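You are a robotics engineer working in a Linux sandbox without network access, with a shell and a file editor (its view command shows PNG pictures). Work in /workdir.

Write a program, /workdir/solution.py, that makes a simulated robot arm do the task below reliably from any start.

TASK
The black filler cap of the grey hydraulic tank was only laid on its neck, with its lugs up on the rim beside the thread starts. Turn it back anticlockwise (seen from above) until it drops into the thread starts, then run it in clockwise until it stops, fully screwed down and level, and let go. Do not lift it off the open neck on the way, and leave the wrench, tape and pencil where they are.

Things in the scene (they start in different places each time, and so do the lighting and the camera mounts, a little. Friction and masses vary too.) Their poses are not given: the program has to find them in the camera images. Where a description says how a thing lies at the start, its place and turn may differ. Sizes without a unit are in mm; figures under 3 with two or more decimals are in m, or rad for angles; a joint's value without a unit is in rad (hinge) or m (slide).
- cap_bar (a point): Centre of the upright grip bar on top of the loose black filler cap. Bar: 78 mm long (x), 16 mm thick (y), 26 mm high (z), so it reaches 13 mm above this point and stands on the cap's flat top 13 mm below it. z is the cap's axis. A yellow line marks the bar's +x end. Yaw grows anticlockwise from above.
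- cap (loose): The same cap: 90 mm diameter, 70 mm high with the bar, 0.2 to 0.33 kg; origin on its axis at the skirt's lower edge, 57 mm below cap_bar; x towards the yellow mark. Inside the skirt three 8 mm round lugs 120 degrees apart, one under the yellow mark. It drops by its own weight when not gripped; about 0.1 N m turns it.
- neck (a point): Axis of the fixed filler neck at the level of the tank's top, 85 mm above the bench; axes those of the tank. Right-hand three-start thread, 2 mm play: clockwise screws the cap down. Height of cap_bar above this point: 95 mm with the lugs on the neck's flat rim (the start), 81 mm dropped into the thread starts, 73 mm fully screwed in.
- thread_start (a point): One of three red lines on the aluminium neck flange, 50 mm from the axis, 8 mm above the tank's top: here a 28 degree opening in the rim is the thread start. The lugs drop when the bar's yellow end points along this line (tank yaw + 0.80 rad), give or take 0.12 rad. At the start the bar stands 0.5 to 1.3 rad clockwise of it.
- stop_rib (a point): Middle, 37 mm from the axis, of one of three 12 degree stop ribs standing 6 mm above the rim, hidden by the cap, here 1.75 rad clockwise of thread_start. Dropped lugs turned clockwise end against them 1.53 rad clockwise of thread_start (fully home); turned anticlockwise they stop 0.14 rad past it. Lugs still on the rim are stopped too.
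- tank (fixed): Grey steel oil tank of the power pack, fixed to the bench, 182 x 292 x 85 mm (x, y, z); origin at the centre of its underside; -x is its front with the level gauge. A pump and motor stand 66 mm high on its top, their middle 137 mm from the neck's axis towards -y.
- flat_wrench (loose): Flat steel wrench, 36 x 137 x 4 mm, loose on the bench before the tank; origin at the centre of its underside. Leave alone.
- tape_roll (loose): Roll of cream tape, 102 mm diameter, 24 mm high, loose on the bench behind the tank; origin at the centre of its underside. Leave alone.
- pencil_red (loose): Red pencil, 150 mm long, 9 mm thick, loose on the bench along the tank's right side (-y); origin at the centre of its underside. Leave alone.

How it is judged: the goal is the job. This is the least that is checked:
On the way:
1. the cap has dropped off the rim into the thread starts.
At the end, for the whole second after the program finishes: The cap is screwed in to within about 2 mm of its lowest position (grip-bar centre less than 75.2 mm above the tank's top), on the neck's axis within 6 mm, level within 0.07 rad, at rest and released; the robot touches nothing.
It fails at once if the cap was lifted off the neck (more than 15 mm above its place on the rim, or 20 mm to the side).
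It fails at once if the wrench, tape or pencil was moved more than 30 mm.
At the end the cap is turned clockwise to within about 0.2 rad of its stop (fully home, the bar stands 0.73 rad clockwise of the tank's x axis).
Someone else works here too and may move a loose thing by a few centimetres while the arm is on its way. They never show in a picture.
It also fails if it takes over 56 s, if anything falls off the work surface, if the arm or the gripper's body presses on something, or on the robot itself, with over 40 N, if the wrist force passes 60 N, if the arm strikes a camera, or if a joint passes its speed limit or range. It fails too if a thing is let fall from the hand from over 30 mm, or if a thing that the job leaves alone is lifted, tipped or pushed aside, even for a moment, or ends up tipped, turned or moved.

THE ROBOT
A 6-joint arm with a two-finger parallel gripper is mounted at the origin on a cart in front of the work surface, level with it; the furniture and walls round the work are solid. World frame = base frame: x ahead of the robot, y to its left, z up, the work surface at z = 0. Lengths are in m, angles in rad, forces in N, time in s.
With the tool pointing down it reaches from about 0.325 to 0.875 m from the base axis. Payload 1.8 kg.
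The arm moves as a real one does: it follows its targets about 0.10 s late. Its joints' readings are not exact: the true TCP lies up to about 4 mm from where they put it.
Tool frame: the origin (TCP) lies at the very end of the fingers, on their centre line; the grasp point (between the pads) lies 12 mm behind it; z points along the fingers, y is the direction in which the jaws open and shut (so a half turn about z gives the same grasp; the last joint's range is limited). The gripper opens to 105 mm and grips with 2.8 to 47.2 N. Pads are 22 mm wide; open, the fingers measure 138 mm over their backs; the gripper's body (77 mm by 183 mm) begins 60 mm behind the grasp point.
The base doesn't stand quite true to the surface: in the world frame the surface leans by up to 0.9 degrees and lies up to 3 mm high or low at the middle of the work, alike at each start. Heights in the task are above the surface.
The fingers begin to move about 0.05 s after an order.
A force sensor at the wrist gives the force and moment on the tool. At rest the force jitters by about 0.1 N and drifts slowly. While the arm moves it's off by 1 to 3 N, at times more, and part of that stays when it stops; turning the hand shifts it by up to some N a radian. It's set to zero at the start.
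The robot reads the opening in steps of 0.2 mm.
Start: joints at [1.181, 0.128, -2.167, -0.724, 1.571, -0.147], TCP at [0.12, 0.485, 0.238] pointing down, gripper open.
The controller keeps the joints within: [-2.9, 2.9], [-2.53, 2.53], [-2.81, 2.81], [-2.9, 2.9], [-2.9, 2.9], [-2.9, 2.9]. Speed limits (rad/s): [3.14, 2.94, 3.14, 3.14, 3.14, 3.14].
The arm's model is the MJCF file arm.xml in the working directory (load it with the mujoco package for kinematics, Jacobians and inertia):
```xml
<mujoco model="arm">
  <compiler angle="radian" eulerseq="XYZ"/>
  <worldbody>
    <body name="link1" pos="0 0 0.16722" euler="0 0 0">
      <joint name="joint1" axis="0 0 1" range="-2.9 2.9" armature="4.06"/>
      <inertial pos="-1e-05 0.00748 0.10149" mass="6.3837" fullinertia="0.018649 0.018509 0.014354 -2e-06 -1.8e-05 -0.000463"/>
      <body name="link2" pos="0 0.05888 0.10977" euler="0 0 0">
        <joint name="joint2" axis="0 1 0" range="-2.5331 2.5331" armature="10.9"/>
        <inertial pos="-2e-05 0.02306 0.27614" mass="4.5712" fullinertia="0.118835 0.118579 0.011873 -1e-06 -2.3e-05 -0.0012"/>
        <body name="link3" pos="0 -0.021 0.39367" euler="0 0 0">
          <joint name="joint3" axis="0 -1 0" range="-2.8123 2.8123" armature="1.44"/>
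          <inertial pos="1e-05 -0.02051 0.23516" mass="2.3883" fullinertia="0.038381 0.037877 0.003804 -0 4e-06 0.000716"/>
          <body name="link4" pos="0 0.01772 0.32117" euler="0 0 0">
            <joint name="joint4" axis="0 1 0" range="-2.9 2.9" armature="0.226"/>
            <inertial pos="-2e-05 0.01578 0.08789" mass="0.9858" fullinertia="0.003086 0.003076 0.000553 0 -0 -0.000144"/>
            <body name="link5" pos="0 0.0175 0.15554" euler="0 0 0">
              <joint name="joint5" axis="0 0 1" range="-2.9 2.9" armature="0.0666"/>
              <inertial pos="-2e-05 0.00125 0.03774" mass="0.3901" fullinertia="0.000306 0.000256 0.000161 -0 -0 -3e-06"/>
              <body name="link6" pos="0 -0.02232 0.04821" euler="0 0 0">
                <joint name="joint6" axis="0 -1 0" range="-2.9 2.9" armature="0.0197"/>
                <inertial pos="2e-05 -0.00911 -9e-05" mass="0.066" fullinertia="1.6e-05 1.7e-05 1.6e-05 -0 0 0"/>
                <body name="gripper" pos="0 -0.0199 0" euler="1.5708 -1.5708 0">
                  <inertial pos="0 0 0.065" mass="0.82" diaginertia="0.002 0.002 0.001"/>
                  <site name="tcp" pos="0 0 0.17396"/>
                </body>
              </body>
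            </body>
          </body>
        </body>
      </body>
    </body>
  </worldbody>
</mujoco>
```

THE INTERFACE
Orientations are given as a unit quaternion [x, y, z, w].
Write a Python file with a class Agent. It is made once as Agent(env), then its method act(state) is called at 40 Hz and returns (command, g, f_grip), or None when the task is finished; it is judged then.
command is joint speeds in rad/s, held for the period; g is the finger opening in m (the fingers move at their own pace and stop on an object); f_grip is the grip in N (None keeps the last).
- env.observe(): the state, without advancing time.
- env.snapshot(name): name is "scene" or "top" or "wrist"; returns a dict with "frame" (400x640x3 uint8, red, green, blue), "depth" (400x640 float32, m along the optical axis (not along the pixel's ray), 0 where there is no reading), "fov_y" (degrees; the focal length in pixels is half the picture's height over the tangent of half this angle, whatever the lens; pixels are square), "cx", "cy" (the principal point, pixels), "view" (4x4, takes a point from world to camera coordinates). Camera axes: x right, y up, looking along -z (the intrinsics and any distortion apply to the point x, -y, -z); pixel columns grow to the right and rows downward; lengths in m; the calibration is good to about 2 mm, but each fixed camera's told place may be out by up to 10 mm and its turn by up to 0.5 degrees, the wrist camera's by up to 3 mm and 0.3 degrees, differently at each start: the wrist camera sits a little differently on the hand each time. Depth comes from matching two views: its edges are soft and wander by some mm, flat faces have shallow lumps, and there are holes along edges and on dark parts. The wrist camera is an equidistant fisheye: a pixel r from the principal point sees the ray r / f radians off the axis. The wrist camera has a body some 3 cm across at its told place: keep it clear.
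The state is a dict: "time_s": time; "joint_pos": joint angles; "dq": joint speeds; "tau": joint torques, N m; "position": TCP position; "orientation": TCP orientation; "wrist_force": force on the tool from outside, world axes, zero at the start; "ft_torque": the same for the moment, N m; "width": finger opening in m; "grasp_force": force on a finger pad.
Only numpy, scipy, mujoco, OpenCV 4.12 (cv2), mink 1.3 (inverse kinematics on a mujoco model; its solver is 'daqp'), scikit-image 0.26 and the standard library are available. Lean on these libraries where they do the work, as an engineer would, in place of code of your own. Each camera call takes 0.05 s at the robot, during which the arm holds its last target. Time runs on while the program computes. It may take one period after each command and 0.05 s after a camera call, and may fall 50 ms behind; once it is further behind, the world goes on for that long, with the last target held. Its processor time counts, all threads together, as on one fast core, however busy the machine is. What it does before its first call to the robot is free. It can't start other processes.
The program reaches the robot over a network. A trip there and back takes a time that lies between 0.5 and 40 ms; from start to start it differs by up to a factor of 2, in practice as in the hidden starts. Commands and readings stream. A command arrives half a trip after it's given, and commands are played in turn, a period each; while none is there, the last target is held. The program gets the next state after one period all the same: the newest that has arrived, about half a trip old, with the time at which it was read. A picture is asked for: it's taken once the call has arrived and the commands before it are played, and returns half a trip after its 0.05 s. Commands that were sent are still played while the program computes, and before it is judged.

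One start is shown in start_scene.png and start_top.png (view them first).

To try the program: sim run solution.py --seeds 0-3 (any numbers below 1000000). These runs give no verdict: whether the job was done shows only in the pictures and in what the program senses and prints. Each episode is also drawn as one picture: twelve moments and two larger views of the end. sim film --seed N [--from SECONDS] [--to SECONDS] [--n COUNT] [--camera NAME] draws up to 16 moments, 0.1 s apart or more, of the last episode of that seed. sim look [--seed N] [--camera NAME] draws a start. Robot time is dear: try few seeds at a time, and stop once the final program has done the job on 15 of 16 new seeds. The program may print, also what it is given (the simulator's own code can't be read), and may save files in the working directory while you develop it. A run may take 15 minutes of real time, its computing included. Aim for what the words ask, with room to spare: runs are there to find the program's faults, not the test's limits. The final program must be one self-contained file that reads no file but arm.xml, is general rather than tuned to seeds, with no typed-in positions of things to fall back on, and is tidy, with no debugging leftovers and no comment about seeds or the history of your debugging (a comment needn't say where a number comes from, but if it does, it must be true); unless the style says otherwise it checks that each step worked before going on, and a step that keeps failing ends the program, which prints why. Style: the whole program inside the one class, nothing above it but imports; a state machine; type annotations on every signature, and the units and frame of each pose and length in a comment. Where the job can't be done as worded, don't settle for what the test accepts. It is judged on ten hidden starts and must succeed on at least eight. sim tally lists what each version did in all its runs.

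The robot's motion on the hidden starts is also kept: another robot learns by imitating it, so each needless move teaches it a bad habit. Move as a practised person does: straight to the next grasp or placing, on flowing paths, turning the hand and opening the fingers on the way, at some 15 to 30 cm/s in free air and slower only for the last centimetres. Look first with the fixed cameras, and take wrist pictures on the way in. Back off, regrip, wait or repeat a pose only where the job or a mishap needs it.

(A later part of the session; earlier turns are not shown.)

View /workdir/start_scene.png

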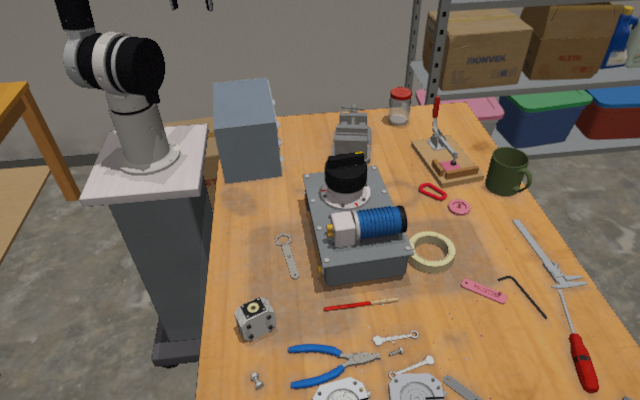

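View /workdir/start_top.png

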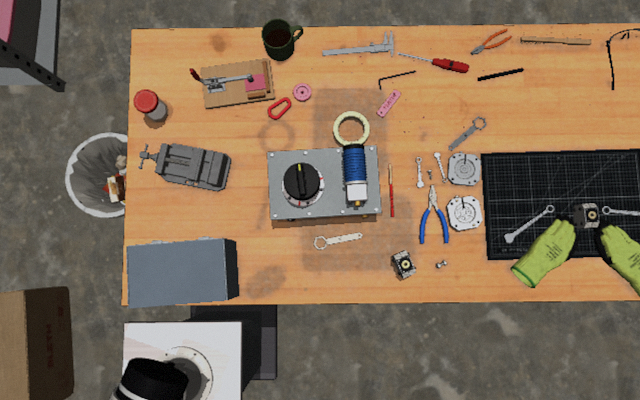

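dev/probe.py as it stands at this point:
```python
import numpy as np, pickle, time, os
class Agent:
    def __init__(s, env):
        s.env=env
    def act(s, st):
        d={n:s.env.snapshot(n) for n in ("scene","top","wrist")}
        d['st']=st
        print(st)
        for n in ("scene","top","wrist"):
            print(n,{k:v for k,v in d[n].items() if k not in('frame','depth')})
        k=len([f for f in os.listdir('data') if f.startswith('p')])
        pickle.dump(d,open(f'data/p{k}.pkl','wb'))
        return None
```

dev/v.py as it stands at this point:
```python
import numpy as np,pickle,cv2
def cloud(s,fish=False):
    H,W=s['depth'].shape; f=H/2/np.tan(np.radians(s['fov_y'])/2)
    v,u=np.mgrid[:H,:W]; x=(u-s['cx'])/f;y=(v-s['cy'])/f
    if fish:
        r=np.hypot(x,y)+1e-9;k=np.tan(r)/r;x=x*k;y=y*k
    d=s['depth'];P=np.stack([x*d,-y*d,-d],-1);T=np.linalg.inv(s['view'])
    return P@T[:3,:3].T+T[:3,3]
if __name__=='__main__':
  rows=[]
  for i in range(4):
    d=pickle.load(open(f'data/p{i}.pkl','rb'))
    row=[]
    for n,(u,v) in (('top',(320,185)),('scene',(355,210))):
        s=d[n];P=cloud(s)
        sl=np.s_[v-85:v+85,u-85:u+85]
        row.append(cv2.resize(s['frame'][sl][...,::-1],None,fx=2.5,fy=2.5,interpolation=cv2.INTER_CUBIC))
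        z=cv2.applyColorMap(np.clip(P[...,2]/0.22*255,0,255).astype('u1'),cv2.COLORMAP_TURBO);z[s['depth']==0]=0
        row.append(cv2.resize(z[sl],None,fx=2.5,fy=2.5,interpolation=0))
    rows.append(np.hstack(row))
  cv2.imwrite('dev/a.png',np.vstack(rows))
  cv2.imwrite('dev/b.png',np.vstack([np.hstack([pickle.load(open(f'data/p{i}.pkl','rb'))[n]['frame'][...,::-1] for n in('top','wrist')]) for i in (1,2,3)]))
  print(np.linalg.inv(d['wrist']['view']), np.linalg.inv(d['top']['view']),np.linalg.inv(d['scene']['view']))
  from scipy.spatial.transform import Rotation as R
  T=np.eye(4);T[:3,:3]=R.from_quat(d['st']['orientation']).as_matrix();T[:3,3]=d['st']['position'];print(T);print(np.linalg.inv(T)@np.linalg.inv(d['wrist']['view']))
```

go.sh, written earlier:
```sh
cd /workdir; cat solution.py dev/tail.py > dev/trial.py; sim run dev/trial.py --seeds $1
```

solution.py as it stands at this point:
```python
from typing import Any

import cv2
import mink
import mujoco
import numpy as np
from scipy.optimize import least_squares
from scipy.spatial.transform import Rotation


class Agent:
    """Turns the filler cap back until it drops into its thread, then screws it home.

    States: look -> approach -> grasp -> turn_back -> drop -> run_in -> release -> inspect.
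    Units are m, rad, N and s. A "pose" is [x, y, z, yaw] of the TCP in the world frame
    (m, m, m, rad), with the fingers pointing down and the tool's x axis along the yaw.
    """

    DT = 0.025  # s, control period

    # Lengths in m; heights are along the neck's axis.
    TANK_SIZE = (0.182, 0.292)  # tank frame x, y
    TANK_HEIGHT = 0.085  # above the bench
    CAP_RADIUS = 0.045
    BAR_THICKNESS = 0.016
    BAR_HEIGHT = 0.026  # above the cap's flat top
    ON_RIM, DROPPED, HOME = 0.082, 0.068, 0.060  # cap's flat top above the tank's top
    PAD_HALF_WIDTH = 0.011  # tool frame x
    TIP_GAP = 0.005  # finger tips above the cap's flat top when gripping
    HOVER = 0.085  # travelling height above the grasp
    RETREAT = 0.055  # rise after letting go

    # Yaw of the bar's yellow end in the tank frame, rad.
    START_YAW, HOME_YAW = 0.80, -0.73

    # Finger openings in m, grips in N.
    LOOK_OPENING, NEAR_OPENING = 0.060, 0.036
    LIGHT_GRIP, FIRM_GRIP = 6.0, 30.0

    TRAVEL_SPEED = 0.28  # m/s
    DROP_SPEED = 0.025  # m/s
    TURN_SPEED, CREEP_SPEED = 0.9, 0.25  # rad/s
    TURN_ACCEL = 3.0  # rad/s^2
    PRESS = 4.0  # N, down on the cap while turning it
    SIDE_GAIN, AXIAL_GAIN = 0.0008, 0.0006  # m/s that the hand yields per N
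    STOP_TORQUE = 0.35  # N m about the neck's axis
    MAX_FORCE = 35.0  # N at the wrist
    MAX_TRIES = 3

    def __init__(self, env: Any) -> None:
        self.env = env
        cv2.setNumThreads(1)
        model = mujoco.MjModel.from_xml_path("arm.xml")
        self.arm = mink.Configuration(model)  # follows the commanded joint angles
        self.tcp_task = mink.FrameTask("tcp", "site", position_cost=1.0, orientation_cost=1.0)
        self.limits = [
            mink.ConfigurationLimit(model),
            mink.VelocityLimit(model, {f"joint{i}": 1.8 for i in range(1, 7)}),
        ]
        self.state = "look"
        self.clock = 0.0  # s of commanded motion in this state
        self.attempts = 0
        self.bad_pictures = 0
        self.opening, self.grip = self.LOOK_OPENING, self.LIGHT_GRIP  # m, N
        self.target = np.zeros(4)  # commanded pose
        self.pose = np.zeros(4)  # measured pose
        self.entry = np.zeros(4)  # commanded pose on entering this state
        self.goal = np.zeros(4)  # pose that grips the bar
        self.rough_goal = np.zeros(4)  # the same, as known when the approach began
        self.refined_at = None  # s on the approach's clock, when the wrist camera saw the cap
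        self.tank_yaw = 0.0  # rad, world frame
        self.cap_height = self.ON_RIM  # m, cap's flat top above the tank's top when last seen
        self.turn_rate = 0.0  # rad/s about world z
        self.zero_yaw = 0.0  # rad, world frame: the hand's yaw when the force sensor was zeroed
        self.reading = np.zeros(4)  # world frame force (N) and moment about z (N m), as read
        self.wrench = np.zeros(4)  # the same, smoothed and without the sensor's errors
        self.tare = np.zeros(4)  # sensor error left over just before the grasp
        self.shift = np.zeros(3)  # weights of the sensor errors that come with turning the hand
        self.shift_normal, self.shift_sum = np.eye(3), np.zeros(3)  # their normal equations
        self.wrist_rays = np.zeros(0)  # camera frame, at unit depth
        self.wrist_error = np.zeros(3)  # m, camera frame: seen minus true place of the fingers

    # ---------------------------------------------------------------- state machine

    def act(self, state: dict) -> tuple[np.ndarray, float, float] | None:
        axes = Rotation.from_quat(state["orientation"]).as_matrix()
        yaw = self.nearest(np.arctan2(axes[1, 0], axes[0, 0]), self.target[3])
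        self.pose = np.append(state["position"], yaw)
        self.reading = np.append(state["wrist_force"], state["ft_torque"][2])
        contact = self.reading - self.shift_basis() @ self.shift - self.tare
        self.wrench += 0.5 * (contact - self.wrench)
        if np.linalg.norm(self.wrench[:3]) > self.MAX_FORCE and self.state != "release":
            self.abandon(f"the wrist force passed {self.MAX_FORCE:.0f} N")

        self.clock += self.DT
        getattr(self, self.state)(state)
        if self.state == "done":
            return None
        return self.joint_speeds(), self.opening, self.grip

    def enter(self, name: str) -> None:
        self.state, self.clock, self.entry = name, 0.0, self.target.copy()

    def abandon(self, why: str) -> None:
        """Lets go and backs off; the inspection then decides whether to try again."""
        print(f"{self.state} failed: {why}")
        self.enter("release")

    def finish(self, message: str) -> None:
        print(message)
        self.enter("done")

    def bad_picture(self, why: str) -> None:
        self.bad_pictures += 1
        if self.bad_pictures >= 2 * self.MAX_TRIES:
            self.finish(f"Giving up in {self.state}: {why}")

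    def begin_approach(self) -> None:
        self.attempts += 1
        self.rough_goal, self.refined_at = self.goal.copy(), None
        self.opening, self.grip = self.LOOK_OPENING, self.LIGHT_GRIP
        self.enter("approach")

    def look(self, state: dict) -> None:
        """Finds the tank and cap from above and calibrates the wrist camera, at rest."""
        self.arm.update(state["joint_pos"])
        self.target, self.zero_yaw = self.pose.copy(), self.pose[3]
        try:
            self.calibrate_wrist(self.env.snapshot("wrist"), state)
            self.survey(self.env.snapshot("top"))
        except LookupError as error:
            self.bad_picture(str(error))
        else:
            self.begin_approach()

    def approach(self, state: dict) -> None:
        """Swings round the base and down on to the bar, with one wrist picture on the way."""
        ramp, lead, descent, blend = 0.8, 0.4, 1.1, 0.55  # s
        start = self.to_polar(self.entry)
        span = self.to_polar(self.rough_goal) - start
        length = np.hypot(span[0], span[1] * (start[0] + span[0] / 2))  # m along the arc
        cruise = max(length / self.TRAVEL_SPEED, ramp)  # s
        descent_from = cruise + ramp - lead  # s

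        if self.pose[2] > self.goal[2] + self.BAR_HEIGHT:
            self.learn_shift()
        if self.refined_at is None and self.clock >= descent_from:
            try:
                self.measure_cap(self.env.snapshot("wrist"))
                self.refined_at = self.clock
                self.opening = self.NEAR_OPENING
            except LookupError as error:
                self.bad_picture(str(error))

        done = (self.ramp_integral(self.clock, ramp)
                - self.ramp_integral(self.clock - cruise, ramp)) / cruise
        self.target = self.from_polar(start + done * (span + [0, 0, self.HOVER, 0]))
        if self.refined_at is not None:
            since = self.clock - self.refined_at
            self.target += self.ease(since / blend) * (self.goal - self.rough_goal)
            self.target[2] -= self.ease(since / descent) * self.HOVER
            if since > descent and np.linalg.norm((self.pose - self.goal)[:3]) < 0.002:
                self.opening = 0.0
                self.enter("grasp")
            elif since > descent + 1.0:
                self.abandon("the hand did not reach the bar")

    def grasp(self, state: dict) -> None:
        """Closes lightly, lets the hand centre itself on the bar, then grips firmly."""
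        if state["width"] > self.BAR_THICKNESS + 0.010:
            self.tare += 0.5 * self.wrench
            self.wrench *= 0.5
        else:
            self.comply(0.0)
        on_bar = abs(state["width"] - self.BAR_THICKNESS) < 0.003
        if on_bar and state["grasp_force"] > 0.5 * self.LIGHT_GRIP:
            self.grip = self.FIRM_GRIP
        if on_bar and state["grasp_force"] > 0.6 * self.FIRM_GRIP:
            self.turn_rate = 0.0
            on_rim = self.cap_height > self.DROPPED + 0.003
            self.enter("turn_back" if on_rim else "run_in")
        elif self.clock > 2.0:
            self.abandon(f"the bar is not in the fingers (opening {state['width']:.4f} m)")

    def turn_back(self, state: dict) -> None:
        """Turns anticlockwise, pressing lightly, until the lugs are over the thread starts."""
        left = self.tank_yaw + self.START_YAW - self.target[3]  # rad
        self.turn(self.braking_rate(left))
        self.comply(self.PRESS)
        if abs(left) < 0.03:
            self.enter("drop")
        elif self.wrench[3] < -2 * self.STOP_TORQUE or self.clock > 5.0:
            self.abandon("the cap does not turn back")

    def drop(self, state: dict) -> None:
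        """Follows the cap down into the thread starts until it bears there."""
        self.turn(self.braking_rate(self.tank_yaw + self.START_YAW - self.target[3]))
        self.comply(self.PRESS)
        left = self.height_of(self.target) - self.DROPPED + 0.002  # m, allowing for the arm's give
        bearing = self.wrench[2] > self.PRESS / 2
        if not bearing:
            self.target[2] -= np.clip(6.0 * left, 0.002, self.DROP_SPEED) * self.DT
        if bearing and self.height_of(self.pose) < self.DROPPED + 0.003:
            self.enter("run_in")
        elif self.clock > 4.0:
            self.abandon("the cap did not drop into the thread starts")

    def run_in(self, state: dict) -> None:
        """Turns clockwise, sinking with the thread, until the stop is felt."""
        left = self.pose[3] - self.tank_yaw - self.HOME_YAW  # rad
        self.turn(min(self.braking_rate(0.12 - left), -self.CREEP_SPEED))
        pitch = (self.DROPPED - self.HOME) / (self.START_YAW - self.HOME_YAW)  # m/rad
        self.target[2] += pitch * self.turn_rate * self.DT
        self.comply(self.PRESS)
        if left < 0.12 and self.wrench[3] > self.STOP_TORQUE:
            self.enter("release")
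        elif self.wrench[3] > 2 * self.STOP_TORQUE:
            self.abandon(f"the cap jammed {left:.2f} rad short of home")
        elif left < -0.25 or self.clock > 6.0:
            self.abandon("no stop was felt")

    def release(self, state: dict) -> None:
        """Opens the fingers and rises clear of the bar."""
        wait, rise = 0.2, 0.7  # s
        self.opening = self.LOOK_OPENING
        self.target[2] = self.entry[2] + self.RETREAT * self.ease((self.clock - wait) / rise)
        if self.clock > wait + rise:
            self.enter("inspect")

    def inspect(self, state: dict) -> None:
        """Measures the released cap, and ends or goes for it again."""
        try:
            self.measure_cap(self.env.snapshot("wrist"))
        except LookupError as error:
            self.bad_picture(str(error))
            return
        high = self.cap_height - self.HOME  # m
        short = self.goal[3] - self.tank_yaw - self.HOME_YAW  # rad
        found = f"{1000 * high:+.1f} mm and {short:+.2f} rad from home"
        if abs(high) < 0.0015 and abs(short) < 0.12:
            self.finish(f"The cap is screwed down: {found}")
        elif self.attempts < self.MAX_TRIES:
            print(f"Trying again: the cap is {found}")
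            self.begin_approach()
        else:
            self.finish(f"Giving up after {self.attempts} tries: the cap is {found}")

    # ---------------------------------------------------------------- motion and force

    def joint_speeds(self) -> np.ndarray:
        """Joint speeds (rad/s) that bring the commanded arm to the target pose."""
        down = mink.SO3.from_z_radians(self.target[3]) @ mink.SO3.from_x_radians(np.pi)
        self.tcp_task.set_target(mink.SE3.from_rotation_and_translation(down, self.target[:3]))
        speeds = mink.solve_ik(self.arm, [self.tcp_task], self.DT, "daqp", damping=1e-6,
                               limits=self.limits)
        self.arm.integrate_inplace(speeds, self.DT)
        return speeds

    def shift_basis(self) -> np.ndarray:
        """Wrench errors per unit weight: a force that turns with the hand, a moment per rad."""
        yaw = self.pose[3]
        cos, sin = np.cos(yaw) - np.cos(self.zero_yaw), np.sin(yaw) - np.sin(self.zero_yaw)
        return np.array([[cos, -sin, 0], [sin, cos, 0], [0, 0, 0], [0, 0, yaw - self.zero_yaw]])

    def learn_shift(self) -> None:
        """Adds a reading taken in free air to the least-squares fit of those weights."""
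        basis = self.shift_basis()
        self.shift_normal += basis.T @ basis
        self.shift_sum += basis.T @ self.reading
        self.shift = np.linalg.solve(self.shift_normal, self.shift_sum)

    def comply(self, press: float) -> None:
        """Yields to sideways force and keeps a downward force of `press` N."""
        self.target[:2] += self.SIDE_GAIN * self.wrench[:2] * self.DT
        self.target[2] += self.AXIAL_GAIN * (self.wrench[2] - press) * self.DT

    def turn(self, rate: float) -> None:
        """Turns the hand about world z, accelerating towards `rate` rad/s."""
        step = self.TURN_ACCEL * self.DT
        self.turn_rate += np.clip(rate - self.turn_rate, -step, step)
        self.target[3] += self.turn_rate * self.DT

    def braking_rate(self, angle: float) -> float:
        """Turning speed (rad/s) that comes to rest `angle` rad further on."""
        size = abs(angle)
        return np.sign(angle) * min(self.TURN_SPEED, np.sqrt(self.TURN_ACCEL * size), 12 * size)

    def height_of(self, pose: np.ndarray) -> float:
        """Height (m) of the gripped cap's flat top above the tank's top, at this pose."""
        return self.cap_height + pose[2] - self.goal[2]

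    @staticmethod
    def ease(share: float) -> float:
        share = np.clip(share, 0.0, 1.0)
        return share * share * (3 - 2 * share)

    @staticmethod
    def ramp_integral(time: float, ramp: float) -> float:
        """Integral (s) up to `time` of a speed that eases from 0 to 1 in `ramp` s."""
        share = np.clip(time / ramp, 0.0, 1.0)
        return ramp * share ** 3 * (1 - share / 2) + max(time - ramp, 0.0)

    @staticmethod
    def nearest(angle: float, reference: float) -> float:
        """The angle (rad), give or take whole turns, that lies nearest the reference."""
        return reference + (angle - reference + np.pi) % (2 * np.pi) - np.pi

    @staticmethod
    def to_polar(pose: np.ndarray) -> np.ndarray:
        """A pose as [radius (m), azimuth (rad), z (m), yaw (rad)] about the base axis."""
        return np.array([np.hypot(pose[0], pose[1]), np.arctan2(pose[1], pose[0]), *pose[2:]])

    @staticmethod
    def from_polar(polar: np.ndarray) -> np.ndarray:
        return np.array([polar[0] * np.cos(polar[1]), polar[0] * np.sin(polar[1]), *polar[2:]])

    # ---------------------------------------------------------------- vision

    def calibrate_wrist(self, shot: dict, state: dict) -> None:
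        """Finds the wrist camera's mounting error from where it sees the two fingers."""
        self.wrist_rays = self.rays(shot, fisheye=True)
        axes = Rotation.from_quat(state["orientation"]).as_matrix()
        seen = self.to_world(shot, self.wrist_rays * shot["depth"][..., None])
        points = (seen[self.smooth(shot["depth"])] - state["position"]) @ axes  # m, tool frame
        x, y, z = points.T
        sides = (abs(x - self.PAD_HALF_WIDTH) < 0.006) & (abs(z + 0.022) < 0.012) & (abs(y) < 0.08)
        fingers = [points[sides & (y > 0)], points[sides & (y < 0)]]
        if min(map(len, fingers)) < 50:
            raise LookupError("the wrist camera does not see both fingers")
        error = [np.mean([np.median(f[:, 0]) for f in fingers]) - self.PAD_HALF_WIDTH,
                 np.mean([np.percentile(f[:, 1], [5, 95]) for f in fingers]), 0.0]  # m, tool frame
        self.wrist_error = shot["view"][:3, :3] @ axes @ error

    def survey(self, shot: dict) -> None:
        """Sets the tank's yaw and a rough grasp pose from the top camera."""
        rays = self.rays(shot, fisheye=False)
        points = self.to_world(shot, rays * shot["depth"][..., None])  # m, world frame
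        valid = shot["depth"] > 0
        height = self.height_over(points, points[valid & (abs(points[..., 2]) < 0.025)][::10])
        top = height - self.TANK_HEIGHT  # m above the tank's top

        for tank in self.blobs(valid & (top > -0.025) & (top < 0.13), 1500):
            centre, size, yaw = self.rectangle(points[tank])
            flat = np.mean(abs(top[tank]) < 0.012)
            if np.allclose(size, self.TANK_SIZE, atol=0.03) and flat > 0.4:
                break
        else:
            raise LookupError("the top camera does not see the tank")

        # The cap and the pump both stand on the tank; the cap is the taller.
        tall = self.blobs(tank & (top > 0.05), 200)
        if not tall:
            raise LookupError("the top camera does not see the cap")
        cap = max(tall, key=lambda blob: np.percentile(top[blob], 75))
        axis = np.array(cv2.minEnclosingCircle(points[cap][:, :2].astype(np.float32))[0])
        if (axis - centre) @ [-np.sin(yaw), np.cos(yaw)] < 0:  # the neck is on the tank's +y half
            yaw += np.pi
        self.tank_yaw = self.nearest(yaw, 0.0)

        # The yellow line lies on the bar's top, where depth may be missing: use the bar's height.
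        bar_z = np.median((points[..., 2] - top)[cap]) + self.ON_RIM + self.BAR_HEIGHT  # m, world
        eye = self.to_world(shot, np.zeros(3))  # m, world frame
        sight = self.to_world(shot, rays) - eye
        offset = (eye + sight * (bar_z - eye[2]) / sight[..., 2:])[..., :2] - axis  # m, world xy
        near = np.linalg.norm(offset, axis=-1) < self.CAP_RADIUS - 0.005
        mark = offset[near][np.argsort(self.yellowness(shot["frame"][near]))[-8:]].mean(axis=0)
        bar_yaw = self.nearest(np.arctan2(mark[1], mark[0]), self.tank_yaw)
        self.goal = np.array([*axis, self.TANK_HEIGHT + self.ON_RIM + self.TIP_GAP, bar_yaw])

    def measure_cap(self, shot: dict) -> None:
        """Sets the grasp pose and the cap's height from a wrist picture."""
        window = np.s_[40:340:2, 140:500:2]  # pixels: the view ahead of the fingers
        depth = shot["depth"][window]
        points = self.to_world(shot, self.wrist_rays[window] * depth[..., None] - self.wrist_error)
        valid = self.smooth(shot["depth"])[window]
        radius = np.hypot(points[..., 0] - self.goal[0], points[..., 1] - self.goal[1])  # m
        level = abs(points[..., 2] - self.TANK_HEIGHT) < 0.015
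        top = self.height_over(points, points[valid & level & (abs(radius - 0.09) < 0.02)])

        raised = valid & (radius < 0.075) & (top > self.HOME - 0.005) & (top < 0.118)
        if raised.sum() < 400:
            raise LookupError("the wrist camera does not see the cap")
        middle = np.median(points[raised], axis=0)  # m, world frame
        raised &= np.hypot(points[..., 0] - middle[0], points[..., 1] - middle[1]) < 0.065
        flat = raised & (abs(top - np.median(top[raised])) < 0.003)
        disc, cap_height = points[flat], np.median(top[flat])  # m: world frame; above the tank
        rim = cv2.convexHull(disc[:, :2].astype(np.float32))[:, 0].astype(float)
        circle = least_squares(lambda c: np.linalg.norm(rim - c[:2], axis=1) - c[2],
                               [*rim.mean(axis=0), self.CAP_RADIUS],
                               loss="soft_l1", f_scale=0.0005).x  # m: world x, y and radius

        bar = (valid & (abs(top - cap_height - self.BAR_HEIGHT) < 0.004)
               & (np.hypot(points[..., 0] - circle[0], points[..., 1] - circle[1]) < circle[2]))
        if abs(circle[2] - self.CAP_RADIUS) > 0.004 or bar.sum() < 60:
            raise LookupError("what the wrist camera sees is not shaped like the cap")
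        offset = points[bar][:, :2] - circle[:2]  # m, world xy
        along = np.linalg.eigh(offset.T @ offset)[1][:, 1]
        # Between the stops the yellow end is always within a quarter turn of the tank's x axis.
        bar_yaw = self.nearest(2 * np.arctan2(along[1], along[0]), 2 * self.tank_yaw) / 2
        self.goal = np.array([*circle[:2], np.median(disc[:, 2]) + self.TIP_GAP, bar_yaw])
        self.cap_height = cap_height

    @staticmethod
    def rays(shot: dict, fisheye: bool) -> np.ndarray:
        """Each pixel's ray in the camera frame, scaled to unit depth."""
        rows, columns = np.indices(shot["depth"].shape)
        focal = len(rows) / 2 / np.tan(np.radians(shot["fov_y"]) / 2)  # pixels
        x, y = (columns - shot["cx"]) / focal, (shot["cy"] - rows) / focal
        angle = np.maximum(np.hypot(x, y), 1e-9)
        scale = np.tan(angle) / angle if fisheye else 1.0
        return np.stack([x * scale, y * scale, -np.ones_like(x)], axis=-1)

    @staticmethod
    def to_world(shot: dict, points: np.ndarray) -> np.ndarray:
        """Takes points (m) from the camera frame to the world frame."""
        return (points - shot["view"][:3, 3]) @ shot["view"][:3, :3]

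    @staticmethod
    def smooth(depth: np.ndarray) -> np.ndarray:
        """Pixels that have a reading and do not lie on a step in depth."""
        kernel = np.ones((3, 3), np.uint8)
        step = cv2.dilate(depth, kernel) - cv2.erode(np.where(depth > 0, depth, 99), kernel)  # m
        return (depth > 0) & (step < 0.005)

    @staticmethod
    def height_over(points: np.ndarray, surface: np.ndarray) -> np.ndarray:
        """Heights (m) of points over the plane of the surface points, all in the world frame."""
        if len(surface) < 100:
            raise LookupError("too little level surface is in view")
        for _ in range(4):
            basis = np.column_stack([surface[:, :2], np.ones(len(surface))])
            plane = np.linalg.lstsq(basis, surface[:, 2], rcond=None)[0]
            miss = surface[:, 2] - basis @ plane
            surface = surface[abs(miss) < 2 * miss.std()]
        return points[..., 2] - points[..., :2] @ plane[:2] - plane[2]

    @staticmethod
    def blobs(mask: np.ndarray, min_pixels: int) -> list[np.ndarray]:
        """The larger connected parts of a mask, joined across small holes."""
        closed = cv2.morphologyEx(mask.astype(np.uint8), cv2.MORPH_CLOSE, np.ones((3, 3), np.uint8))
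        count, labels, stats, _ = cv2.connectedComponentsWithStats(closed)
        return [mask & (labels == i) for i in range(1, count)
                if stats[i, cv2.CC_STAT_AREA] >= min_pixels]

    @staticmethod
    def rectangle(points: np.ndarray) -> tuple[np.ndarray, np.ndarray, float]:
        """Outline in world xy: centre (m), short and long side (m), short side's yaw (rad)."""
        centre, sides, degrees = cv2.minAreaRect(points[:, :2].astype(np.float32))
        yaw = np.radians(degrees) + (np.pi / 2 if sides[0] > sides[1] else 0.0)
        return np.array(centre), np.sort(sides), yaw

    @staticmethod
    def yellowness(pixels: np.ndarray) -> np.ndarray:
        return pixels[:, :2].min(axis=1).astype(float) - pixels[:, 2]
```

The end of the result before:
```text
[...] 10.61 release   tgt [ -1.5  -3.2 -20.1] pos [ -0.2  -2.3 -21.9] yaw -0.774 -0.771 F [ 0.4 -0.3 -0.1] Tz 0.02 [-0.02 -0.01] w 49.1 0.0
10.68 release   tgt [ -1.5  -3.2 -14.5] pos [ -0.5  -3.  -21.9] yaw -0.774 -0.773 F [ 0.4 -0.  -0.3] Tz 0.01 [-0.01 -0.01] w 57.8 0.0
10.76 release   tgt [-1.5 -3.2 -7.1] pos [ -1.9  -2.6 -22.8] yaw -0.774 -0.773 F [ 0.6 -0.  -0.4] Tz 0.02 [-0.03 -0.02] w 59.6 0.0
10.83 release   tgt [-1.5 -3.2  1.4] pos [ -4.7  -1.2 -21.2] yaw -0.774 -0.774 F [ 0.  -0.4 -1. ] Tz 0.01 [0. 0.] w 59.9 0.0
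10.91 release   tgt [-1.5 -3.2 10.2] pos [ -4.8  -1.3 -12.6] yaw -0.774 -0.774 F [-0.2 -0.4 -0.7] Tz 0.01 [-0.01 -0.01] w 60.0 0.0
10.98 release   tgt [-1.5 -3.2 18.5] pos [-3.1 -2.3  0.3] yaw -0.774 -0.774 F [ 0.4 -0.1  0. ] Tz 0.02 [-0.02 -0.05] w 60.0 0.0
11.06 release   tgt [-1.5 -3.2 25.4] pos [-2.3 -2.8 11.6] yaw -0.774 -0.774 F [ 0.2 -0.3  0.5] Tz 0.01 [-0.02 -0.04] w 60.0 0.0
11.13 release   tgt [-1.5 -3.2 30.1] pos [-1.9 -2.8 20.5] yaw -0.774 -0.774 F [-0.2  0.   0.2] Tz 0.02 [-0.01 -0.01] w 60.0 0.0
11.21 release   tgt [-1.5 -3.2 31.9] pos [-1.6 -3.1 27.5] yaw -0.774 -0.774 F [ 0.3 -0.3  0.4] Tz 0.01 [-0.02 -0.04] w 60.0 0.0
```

```bash
cd /workdir; bash dev/go.sh 4-8 | grep -E "seed .*ran|peaks|cap is|failed|Giving|pkl|run_in->|look->|Error"
cat > dev/ecc.py <<'E'
import sys,pickle,glob,numpy as np,os
np.set_printoptions(suppress=True,linewidth=200,precision=1)
for f in sorted(glob.glob('data/r*'),key=os.path.getmtime)[int(sys.argv[1]):]:
    d=pickle.load(open(f,'rb'));L=d['log'];S=[l for l in L if l['state'] in('turn_back','drop','run_in')]
    sys.path.insert(0,'.');from solution import Agent
    a=Agent(None);a.calibrate_wrist(d['pics'][0][1],L[0]['st'])
    P=np.array([l['pose'] for l in S]);F=np.array([l['w'] for l in S]);g=S[0]['goal']
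    p=((P[:,0]-g[0])+1j*(P[:,1]-g[1]))*1e3+(F[:,0]+1j*F[:,1])/8
    c=np.linalg.lstsq(np.c_[np.ones(len(p)),np.exp(1j*P[:,3])],p)[0]
    gi=L[-1]['goal']
    print(f,'cal(y,x)',a.wrist_error[:2]*1e3,'ecc x,y',np.array([c[1].real,c[1].imag]),'maxside',np.abs(F[:,0]+1j*F[:,1]).max().round(1),'fz',F[:,2].max().round(1),'Tz',F[:-8,3].min().round(2),F[:-8,3].max().round(2),'stop',round(P[-1,3]-S[0]['tank'],3))
E
python dev/ecc.py 1
```

```text
seed 4: ran (12.34 s)
  peaks (forces smoothed over 0.04 s; joint_speed as a share of its limit): {'wrist_N': 13.1, 'joint_speed': 0.29}
    0.00 look->approach cpu 0.093 goal [ 0.5469 -0.2931  0.172  -0.727 ] pose [0.12   0.4848 0.2376 1.328 ] h 0.1476 rel 1.629 [0.   0.   0.   0.01]
    10.06 run_in->release cpu 0.000 goal [ 0.5479 -0.2954  0.1704 -0.658 ] pose [ 0.5478 -0.2962  0.149  -1.03  ] h 0.0606 rel -0.729 [-1.44 -6.86  4.52  0.43]
    The cap is screwed down: -0.0 mm and +0.04 rad from home
    data/r2886134323.pkl tank -0.301 cal [-0.8  0.2  0.1]
seed 5: ran (12.65 s)
  peaks (forces smoothed over 0.04 s; joint_speed as a share of its limit): {'wrist_N': 9.9, 'joint_speed': 0.29}
    0.00 look->approach cpu 0.082 goal [ 0.4651 -0.3132  0.172  -0.733 ] pose [0.12   0.4848 0.2376 1.328 ] h 0.1476 rel 1.477 [ 0.  0.  0. -0.]
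    10.36 run_in->release cpu 0.000 goal [ 0.4604 -0.3125  0.1707 -0.6328] pose [ 0.462  -0.3127  0.1494 -0.8783] h 0.0607 rel -0.729 [-2.21 -6.33  4.03  0.45]
    The cap is screwed down: -0.1 mm and +0.02 rad from home
    data/r2887425013.pkl tank -0.149 cal [-0.2  1.7  0.6]
seed 6: ran (12.29 s)
  peaks (forces smoothed over 0.04 s; joint_speed as a share of its limit): {'wrist_N': 10.05, 'joint_speed': 0.29}
    0.00 look->approach cpu 0.104 goal [ 0.5014 -0.3002  0.172  -0.3977] pose [0.12   0.4848 0.2376 1.328 ] h 0.1476 rel 1.398 [0. 0. 0. 0.]
    10.00 run_in->release cpu 0.000 goal [ 0.4998 -0.2978  0.1742 -0.3261] pose [ 0.5002 -0.2983  0.1528 -0.8091] h 0.0608 rel -0.739 [-3.04 -6.7   3.52  0.38]
    The cap is screwed down: +0.0 mm and +0.01 rad from home
    data/r2886789756.pkl tank -0.07 cal [-0.2 -0.4 -0.1]
seed 7: ran (11.82 s)
  peaks (forces smoothed over 0.04 s; joint_speed as a share of its limit): {'wrist_N': 8.59, 'joint_speed': 0.29}
    0.00 look->approach cpu 0.105 goal [ 0.5327 -0.2713  0.172  -0.0527] pose [0.12   0.4848 0.2376 1.328 ] h 0.1476 rel 1.509 [ 0.    0.    0.   -0.01]
    9.53 run_in->release cpu 0.000 goal [ 0.5255 -0.2708  0.1741 -0.0458] pose [ 0.526  -0.2728  0.1526 -0.9279] h 0.0603 rel -0.747 [-1.54 -4.07  5.93  0.43]
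    The cap is screwed down: -0.3 mm and +0.01 rad from home
    data/r2885704905.pkl tank -0.181 cal [-2.1 -0.2 -0.1]
seed 8: ran (12.37 s)
  peaks (forces smoothed over 0.04 s; joint_speed as a share of its limit): {'wrist_N': 12.04, 'joint_speed': 0.29}
    0.00 look->approach cpu 0.068 goal [ 0.452  -0.3145  0.172  -0.0294] pose [0.12   0.4848 0.2376 1.328 ] h 0.1476 rel 1.112 [0. 0. 0. 0.]
    10.08 run_in->release cpu 0.000 goal [ 0.4494 -0.309   0.1727 -0.0157] pose [ 0.4491 -0.3105  0.151  -0.5386] h 0.0602 rel -0.755 [-1.57  1.38  7.25  0.47]
    The cap is screwed down: -0.1 mm and -0.02 rad from home
    data/r2904434924.pkl tank 0.216 cal [-2.  -0.9 -0.3]
data/r2841665156.pkl cal(y,x) [-0.2 -1.7] ecc x,y [ 1.2 -0.4] maxside 6.8 fz 10.2 Tz -0.02 0.12 stop -0.753
data/r2843062656.pkl cal(y,x) [-3.  -1.2] ecc x,y [0.6 0.1] maxside 11.8 fz 13.8 Tz -0.03 0.19 stop -0.721
data/r2845301175.pkl cal(y,x) [-0.7 -2.4] ecc x,y [ 1.7 -0.1] maxside 12.5 fz 8.9 Tz -0.17 0.13 stop -0.735
data/r2885704905.pkl cal(y,x) [-2.1 -0.2] ecc x,y [0.8 0.2] maxside 5.4 fz 7.5 Tz -0.03 0.11 stop -0.747
data/r2886134323.pkl cal(y,x) [-0.8  0.2] ecc x,y [ 0.4 -0.3] maxside 8.4 fz 12.3 Tz -0.12 0.22 stop -0.729
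data/r2886789756.pkl cal(y,x) [-0.2 -0.4] ecc x,y [1.1 0.2] maxside 7.4 fz 7.1 Tz -0.1 0.07 stop -0.739
data/r2887425013.pkl cal(y,x) [-0.2  1.7] ecc x,y [1.2 0.2] maxside 8.5 fz 6.5 Tz -0.08 0.14 stop -0.729
data/r2904434924.pkl cal(y,x) [-2.  -0.9] ecc x,y [1.5 0.1] maxside 9.0 fz 9.8 Tz -0.19 0.13 stop -0.755
```

```bash
cd /workdir; python - <<'E'
s=open('solution.py').read()
s=s.replace("PAD_HALF_WIDTH = 0.011  # tool frame x","FINGER_SIDE = 0.010  # tool frame x of the finger faces that the wrist camera sees").replace("PAD_HALF_WIDTH","FINGER_SIDE")
open('solution.py','w').write(s)
E
for i in $(seq 20 43); do sim look --seed $i --camera top | grep -o '/workdir[^ ]*png' | while read f; do cp $f dev/look_$i.png; done; done
python - <<'E'
import cv2,numpy as np
I=[cv2.imread(f'/workdir/dev/look_{i}.png') for i in range(20,44)];print(I[0].shape)
I=[cv2.resize(i,(640,400))[60:290,150:450] for i in I]
cv2.imwrite('/workdir/dev/a.png',np.vstack([np.hstack(I[k:k+6]) for k in range(0,24,6)]))
E
```

View /workdir/dev/a.png

```bash
cd /workdir; cat solution.py dev/tail.py > dev/fault.py; cat >> dev/fault.py <<'E'
Logged=Agent
class Agent(Logged):
    def turn_back(s,st):
        super().turn_back(st)
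        if s.attempts==1 and s.clock>.45: s.abandon('INJECTED on rim')
    def run_in(s,st):
        super().run_in(st)
        if s.attempts==2 and s.clock>.9: s.abandon('INJECTED half way')
E
sim run dev/fault.py --seeds 9
```

```text
(400, 640, 3)
```

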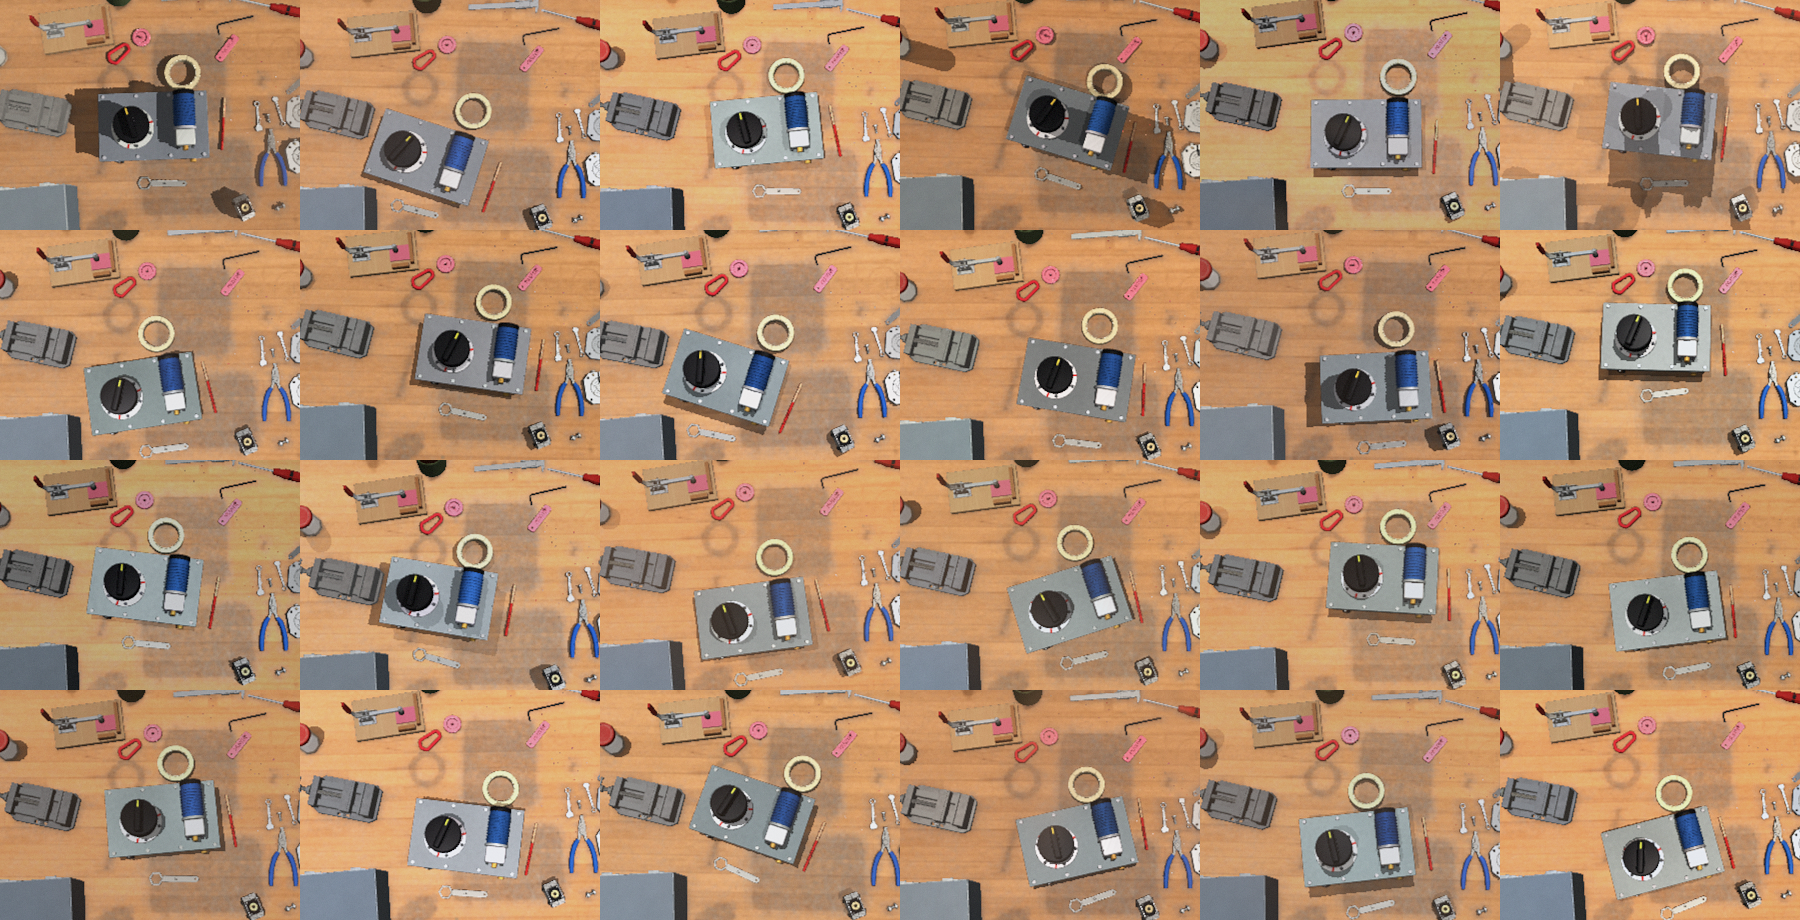

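```text
seed 9: ran (19.45 s)
  peaks (forces smoothed over 0.04 s; joint_speed as a share of its limit): {'wrist_N': 12.14, 'joint_speed': 0.29}
  printed:
    0.00 look->approach cpu 0.082 goal [ 0.5026 -0.2796  0.172   0.4103] pose [0.12   0.4848 0.2376 1.328 ] h 0.1476 rel 1.128 [ 0.  0.  0. -0.]
    4.08 approach->approach cpu 0.010 goal [ 0.4883 -0.2823  0.1729  0.4139] pose [ 0.5211 -0.2418  0.2611  0.4464] h 0.1704 rel 0.246 [-0.11 -0.17 -0.43 -0.  ]
    5.28 approach->grasp cpu 0.000 goal [ 0.4883 -0.2823  0.1729  0.4139] pose [ 0.4888 -0.283   0.1747  0.4137] h 0.0839 rel 0.213 [-0.16 -0.2  -0.42 -0.01]
    5.53 grasp->turn_back cpu 0.000 goal [ 0.4883 -0.2823  0.1729  0.4139] pose [ 0.4889 -0.283   0.1735  0.4136] h 0.0828 rel 0.213 [-0.11  0.11  0.85 -0.  ]
    turn_back failed: INJECTED on rim
    5.98 turn_back->release cpu 0.000 goal [ 0.4883 -0.2823  0.1729  0.4139] pose [ 0.4888 -0.283   0.1735  0.5831] h 0.0828 rel 0.383 [ 0.3   0.67  1.   -0.04]
    6.88 release->inspect cpu 0.001 goal [ 0.4883 -0.2823  0.1729  0.4139] pose [ 0.4871 -0.2816  0.2198  0.6946] h 0.1290 rel 0.494 [-0.18  0.15  0.1  -0.01]
    Trying again: the cap is +22.0 mm and +1.20 rad from home
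    6.91 inspect->approach cpu 0.015 goal [ 0.4883 -0.2834  0.1729  0.6682] pose [ 0.4872 -0.2818  0.2217  0.6946] h 0.1309 rel 0.494 [-0.09  0.12  0.13 -0.01]
    8.20 approach->approach cpu 0.013 goal [ 0.4879 -0.2832  0.1728  0.6781] pose [ 0.489  -0.2831  0.2539  0.6739] h 0.1632 rel 0.474 [-0.15  0.06 -0.12 -0.  ]
    9.47 approach->grasp cpu 0.000 goal [ 0.4879 -0.2832  0.1728  0.6781] pose [ 0.4883 -0.284   0.1739  0.6767] h 0.0832 rel 0.477 [-0.17 -0.08 -0.45 -0.01]
    9.72 grasp->turn_back cpu 0.000 goal [ 0.4879 -0.2832  0.1728  0.6781] pose [ 0.4884 -0.284   0.1737  0.6776] h 0.0830 rel 0.477 [-0.12  0.1   0.43 -0.01]
    10.34 turn_back->drop cpu 0.000 goal [ 0.4879 -0.2832  0.1728  0.6781] pose [ 0.4878 -0.2835  0.1731  0.9367] h 0.0824 rel 0.736 [ 0.14  0.12 -2.35 -0.  ]
    10.92 drop->run_in cpu 0.000 goal [ 0.4879 -0.2832  0.1728  0.6781] pose [ 0.4884 -0.284   0.1596  0.9996] h 0.0689 rel 0.799 [-1.08  0.95  3.29  0.01]
    run_in failed: INJECTED half way
    11.82 run_in->release cpu 0.000 goal [ 0.4879 -0.2832  0.1728  0.6781] pose [ 0.4873 -0.2831  0.1579  0.4328] h 0.0672 rel 0.233 [-0.2   0.23 -0.49 -0.  ]
    12.72 release->inspect cpu 0.000 goal [ 0.4879 -0.2832  0.1728  0.6781] pose [ 0.4849 -0.2812  0.2032  0.3159] h 0.1125 rel 0.116 [ 0.23  0.25 -0.31 -0.01]
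    Trying again: the cap is +5.6 mm and +0.87 rad from home
    12.74 inspect->approach cpu 0.013 goal [ 0.4871 -0.2829  0.1564  0.3379] pose [ 0.4851 -0.2814  0.2052  0.3159] h 0.1143 rel 0.116 [ 0.2   0.03 -0.37 -0.  ]
    14.03 approach->approach cpu 0.014 goal [ 0.487  -0.283   0.1563  0.3473] pose [ 0.4869 -0.2841  0.2375  0.332 ] h 0.1468 rel 0.132 [-0.15  0.24  0.   -0.01]
    15.29 approach->grasp cpu 0.001 goal [ 0.487  -0.283   0.1563  0.3473] pose [ 0.4872 -0.2843  0.1574  0.3457] h 0.0666 rel 0.145 [ 0.02  0.24 -0.59 -0.  ]
    15.54 grasp->run_in cpu 0.000 goal [ 0.487  -0.283   0.1563  0.3473] pose [ 0.4873 -0.2843  0.1572  0.3453] h 0.0665 rel 0.145 [ 0.14  0.24  0.55 -0.  ]
    17.17 run_in->release cpu 0.000 goal [ 0.487  -0.283   0.1563  0.3473] pose [ 0.4884 -0.284   0.1515 -0.5324] h 0.0607 rel -0.733 [-5.34 -1.19  7.48  0.44]
    18.07 release->inspect cpu 0.001 goal [ 0.487  -0.283   0.1563  0.3473] pose [ 0.4852 -0.2815  0.1958 -0.5665] h 0.1051 rel -0.767 [ 0.48 -0.28 -0.07 -0.01]
    The cap is screwed down: +0.0 mm and +0.02 rad from home
    18.09 inspect->done cpu 0.013 goal [ 0.4885 -0.2844  0.1509 -0.5145] pose [ 0.4854 -0.2817  0.1979 -0.5666] h 0.1070 rel -0.767 [ 0.24 -0.12 -0.1  -0.  ]
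    data/r3014694924.pkl tank 0.2 cal [0.2 0.6 0.2]
seed 9 drawn, picture: /workdir/pics/film_18_9.png
1 run
```

```bash
cd /workdir; for s in 21 28 33; do sim run dev/probe.py --seeds $s >/dev/null; done; cat > dev/v6.py <<'E'
import sys,pickle,numpy as np,cv2;sys.path.insert(0,'.');sys.path.insert(0,'dev')
from solution import Agent
from v import cloud
ims=[]
for i in (4,5,6):
    d=pickle.load(open(f'data/p{i}.pkl','rb'));a=Agent(None);s=d['top']
    try:a.survey(s);print(a.tank_yaw,a.goal)
    except LookupError as e:print(e)
    P=cloud(s);ok=s['depth']>0;h=a.height_over(P,P[ok&(abs(P[...,2])<.025)])
    z=cv2.applyColorMap(np.clip(h/0.2*255,0,255).astype('u1'),cv2.COLORMAP_TURBO);z[~ok]=0;z[h<.06]//=3
    ims.append(cv2.resize(z[110:290,170:380],None,fx=3,fy=3,interpolation=0))
cv2.imwrite('dev/a.png',np.hstack(ims))
E
python dev/v6.py
```

View /workdir/dev/a.png

```text
-0.2849846019332709 [ 0.47153619 -0.22201878  0.172      -0.76282533]
-0.31248440334942806 [ 0.47700745 -0.22558114  0.172      -0.21512213]
-0.14711235282570456 [ 0.52145314 -0.23524611  0.172      -0.37266267]
```

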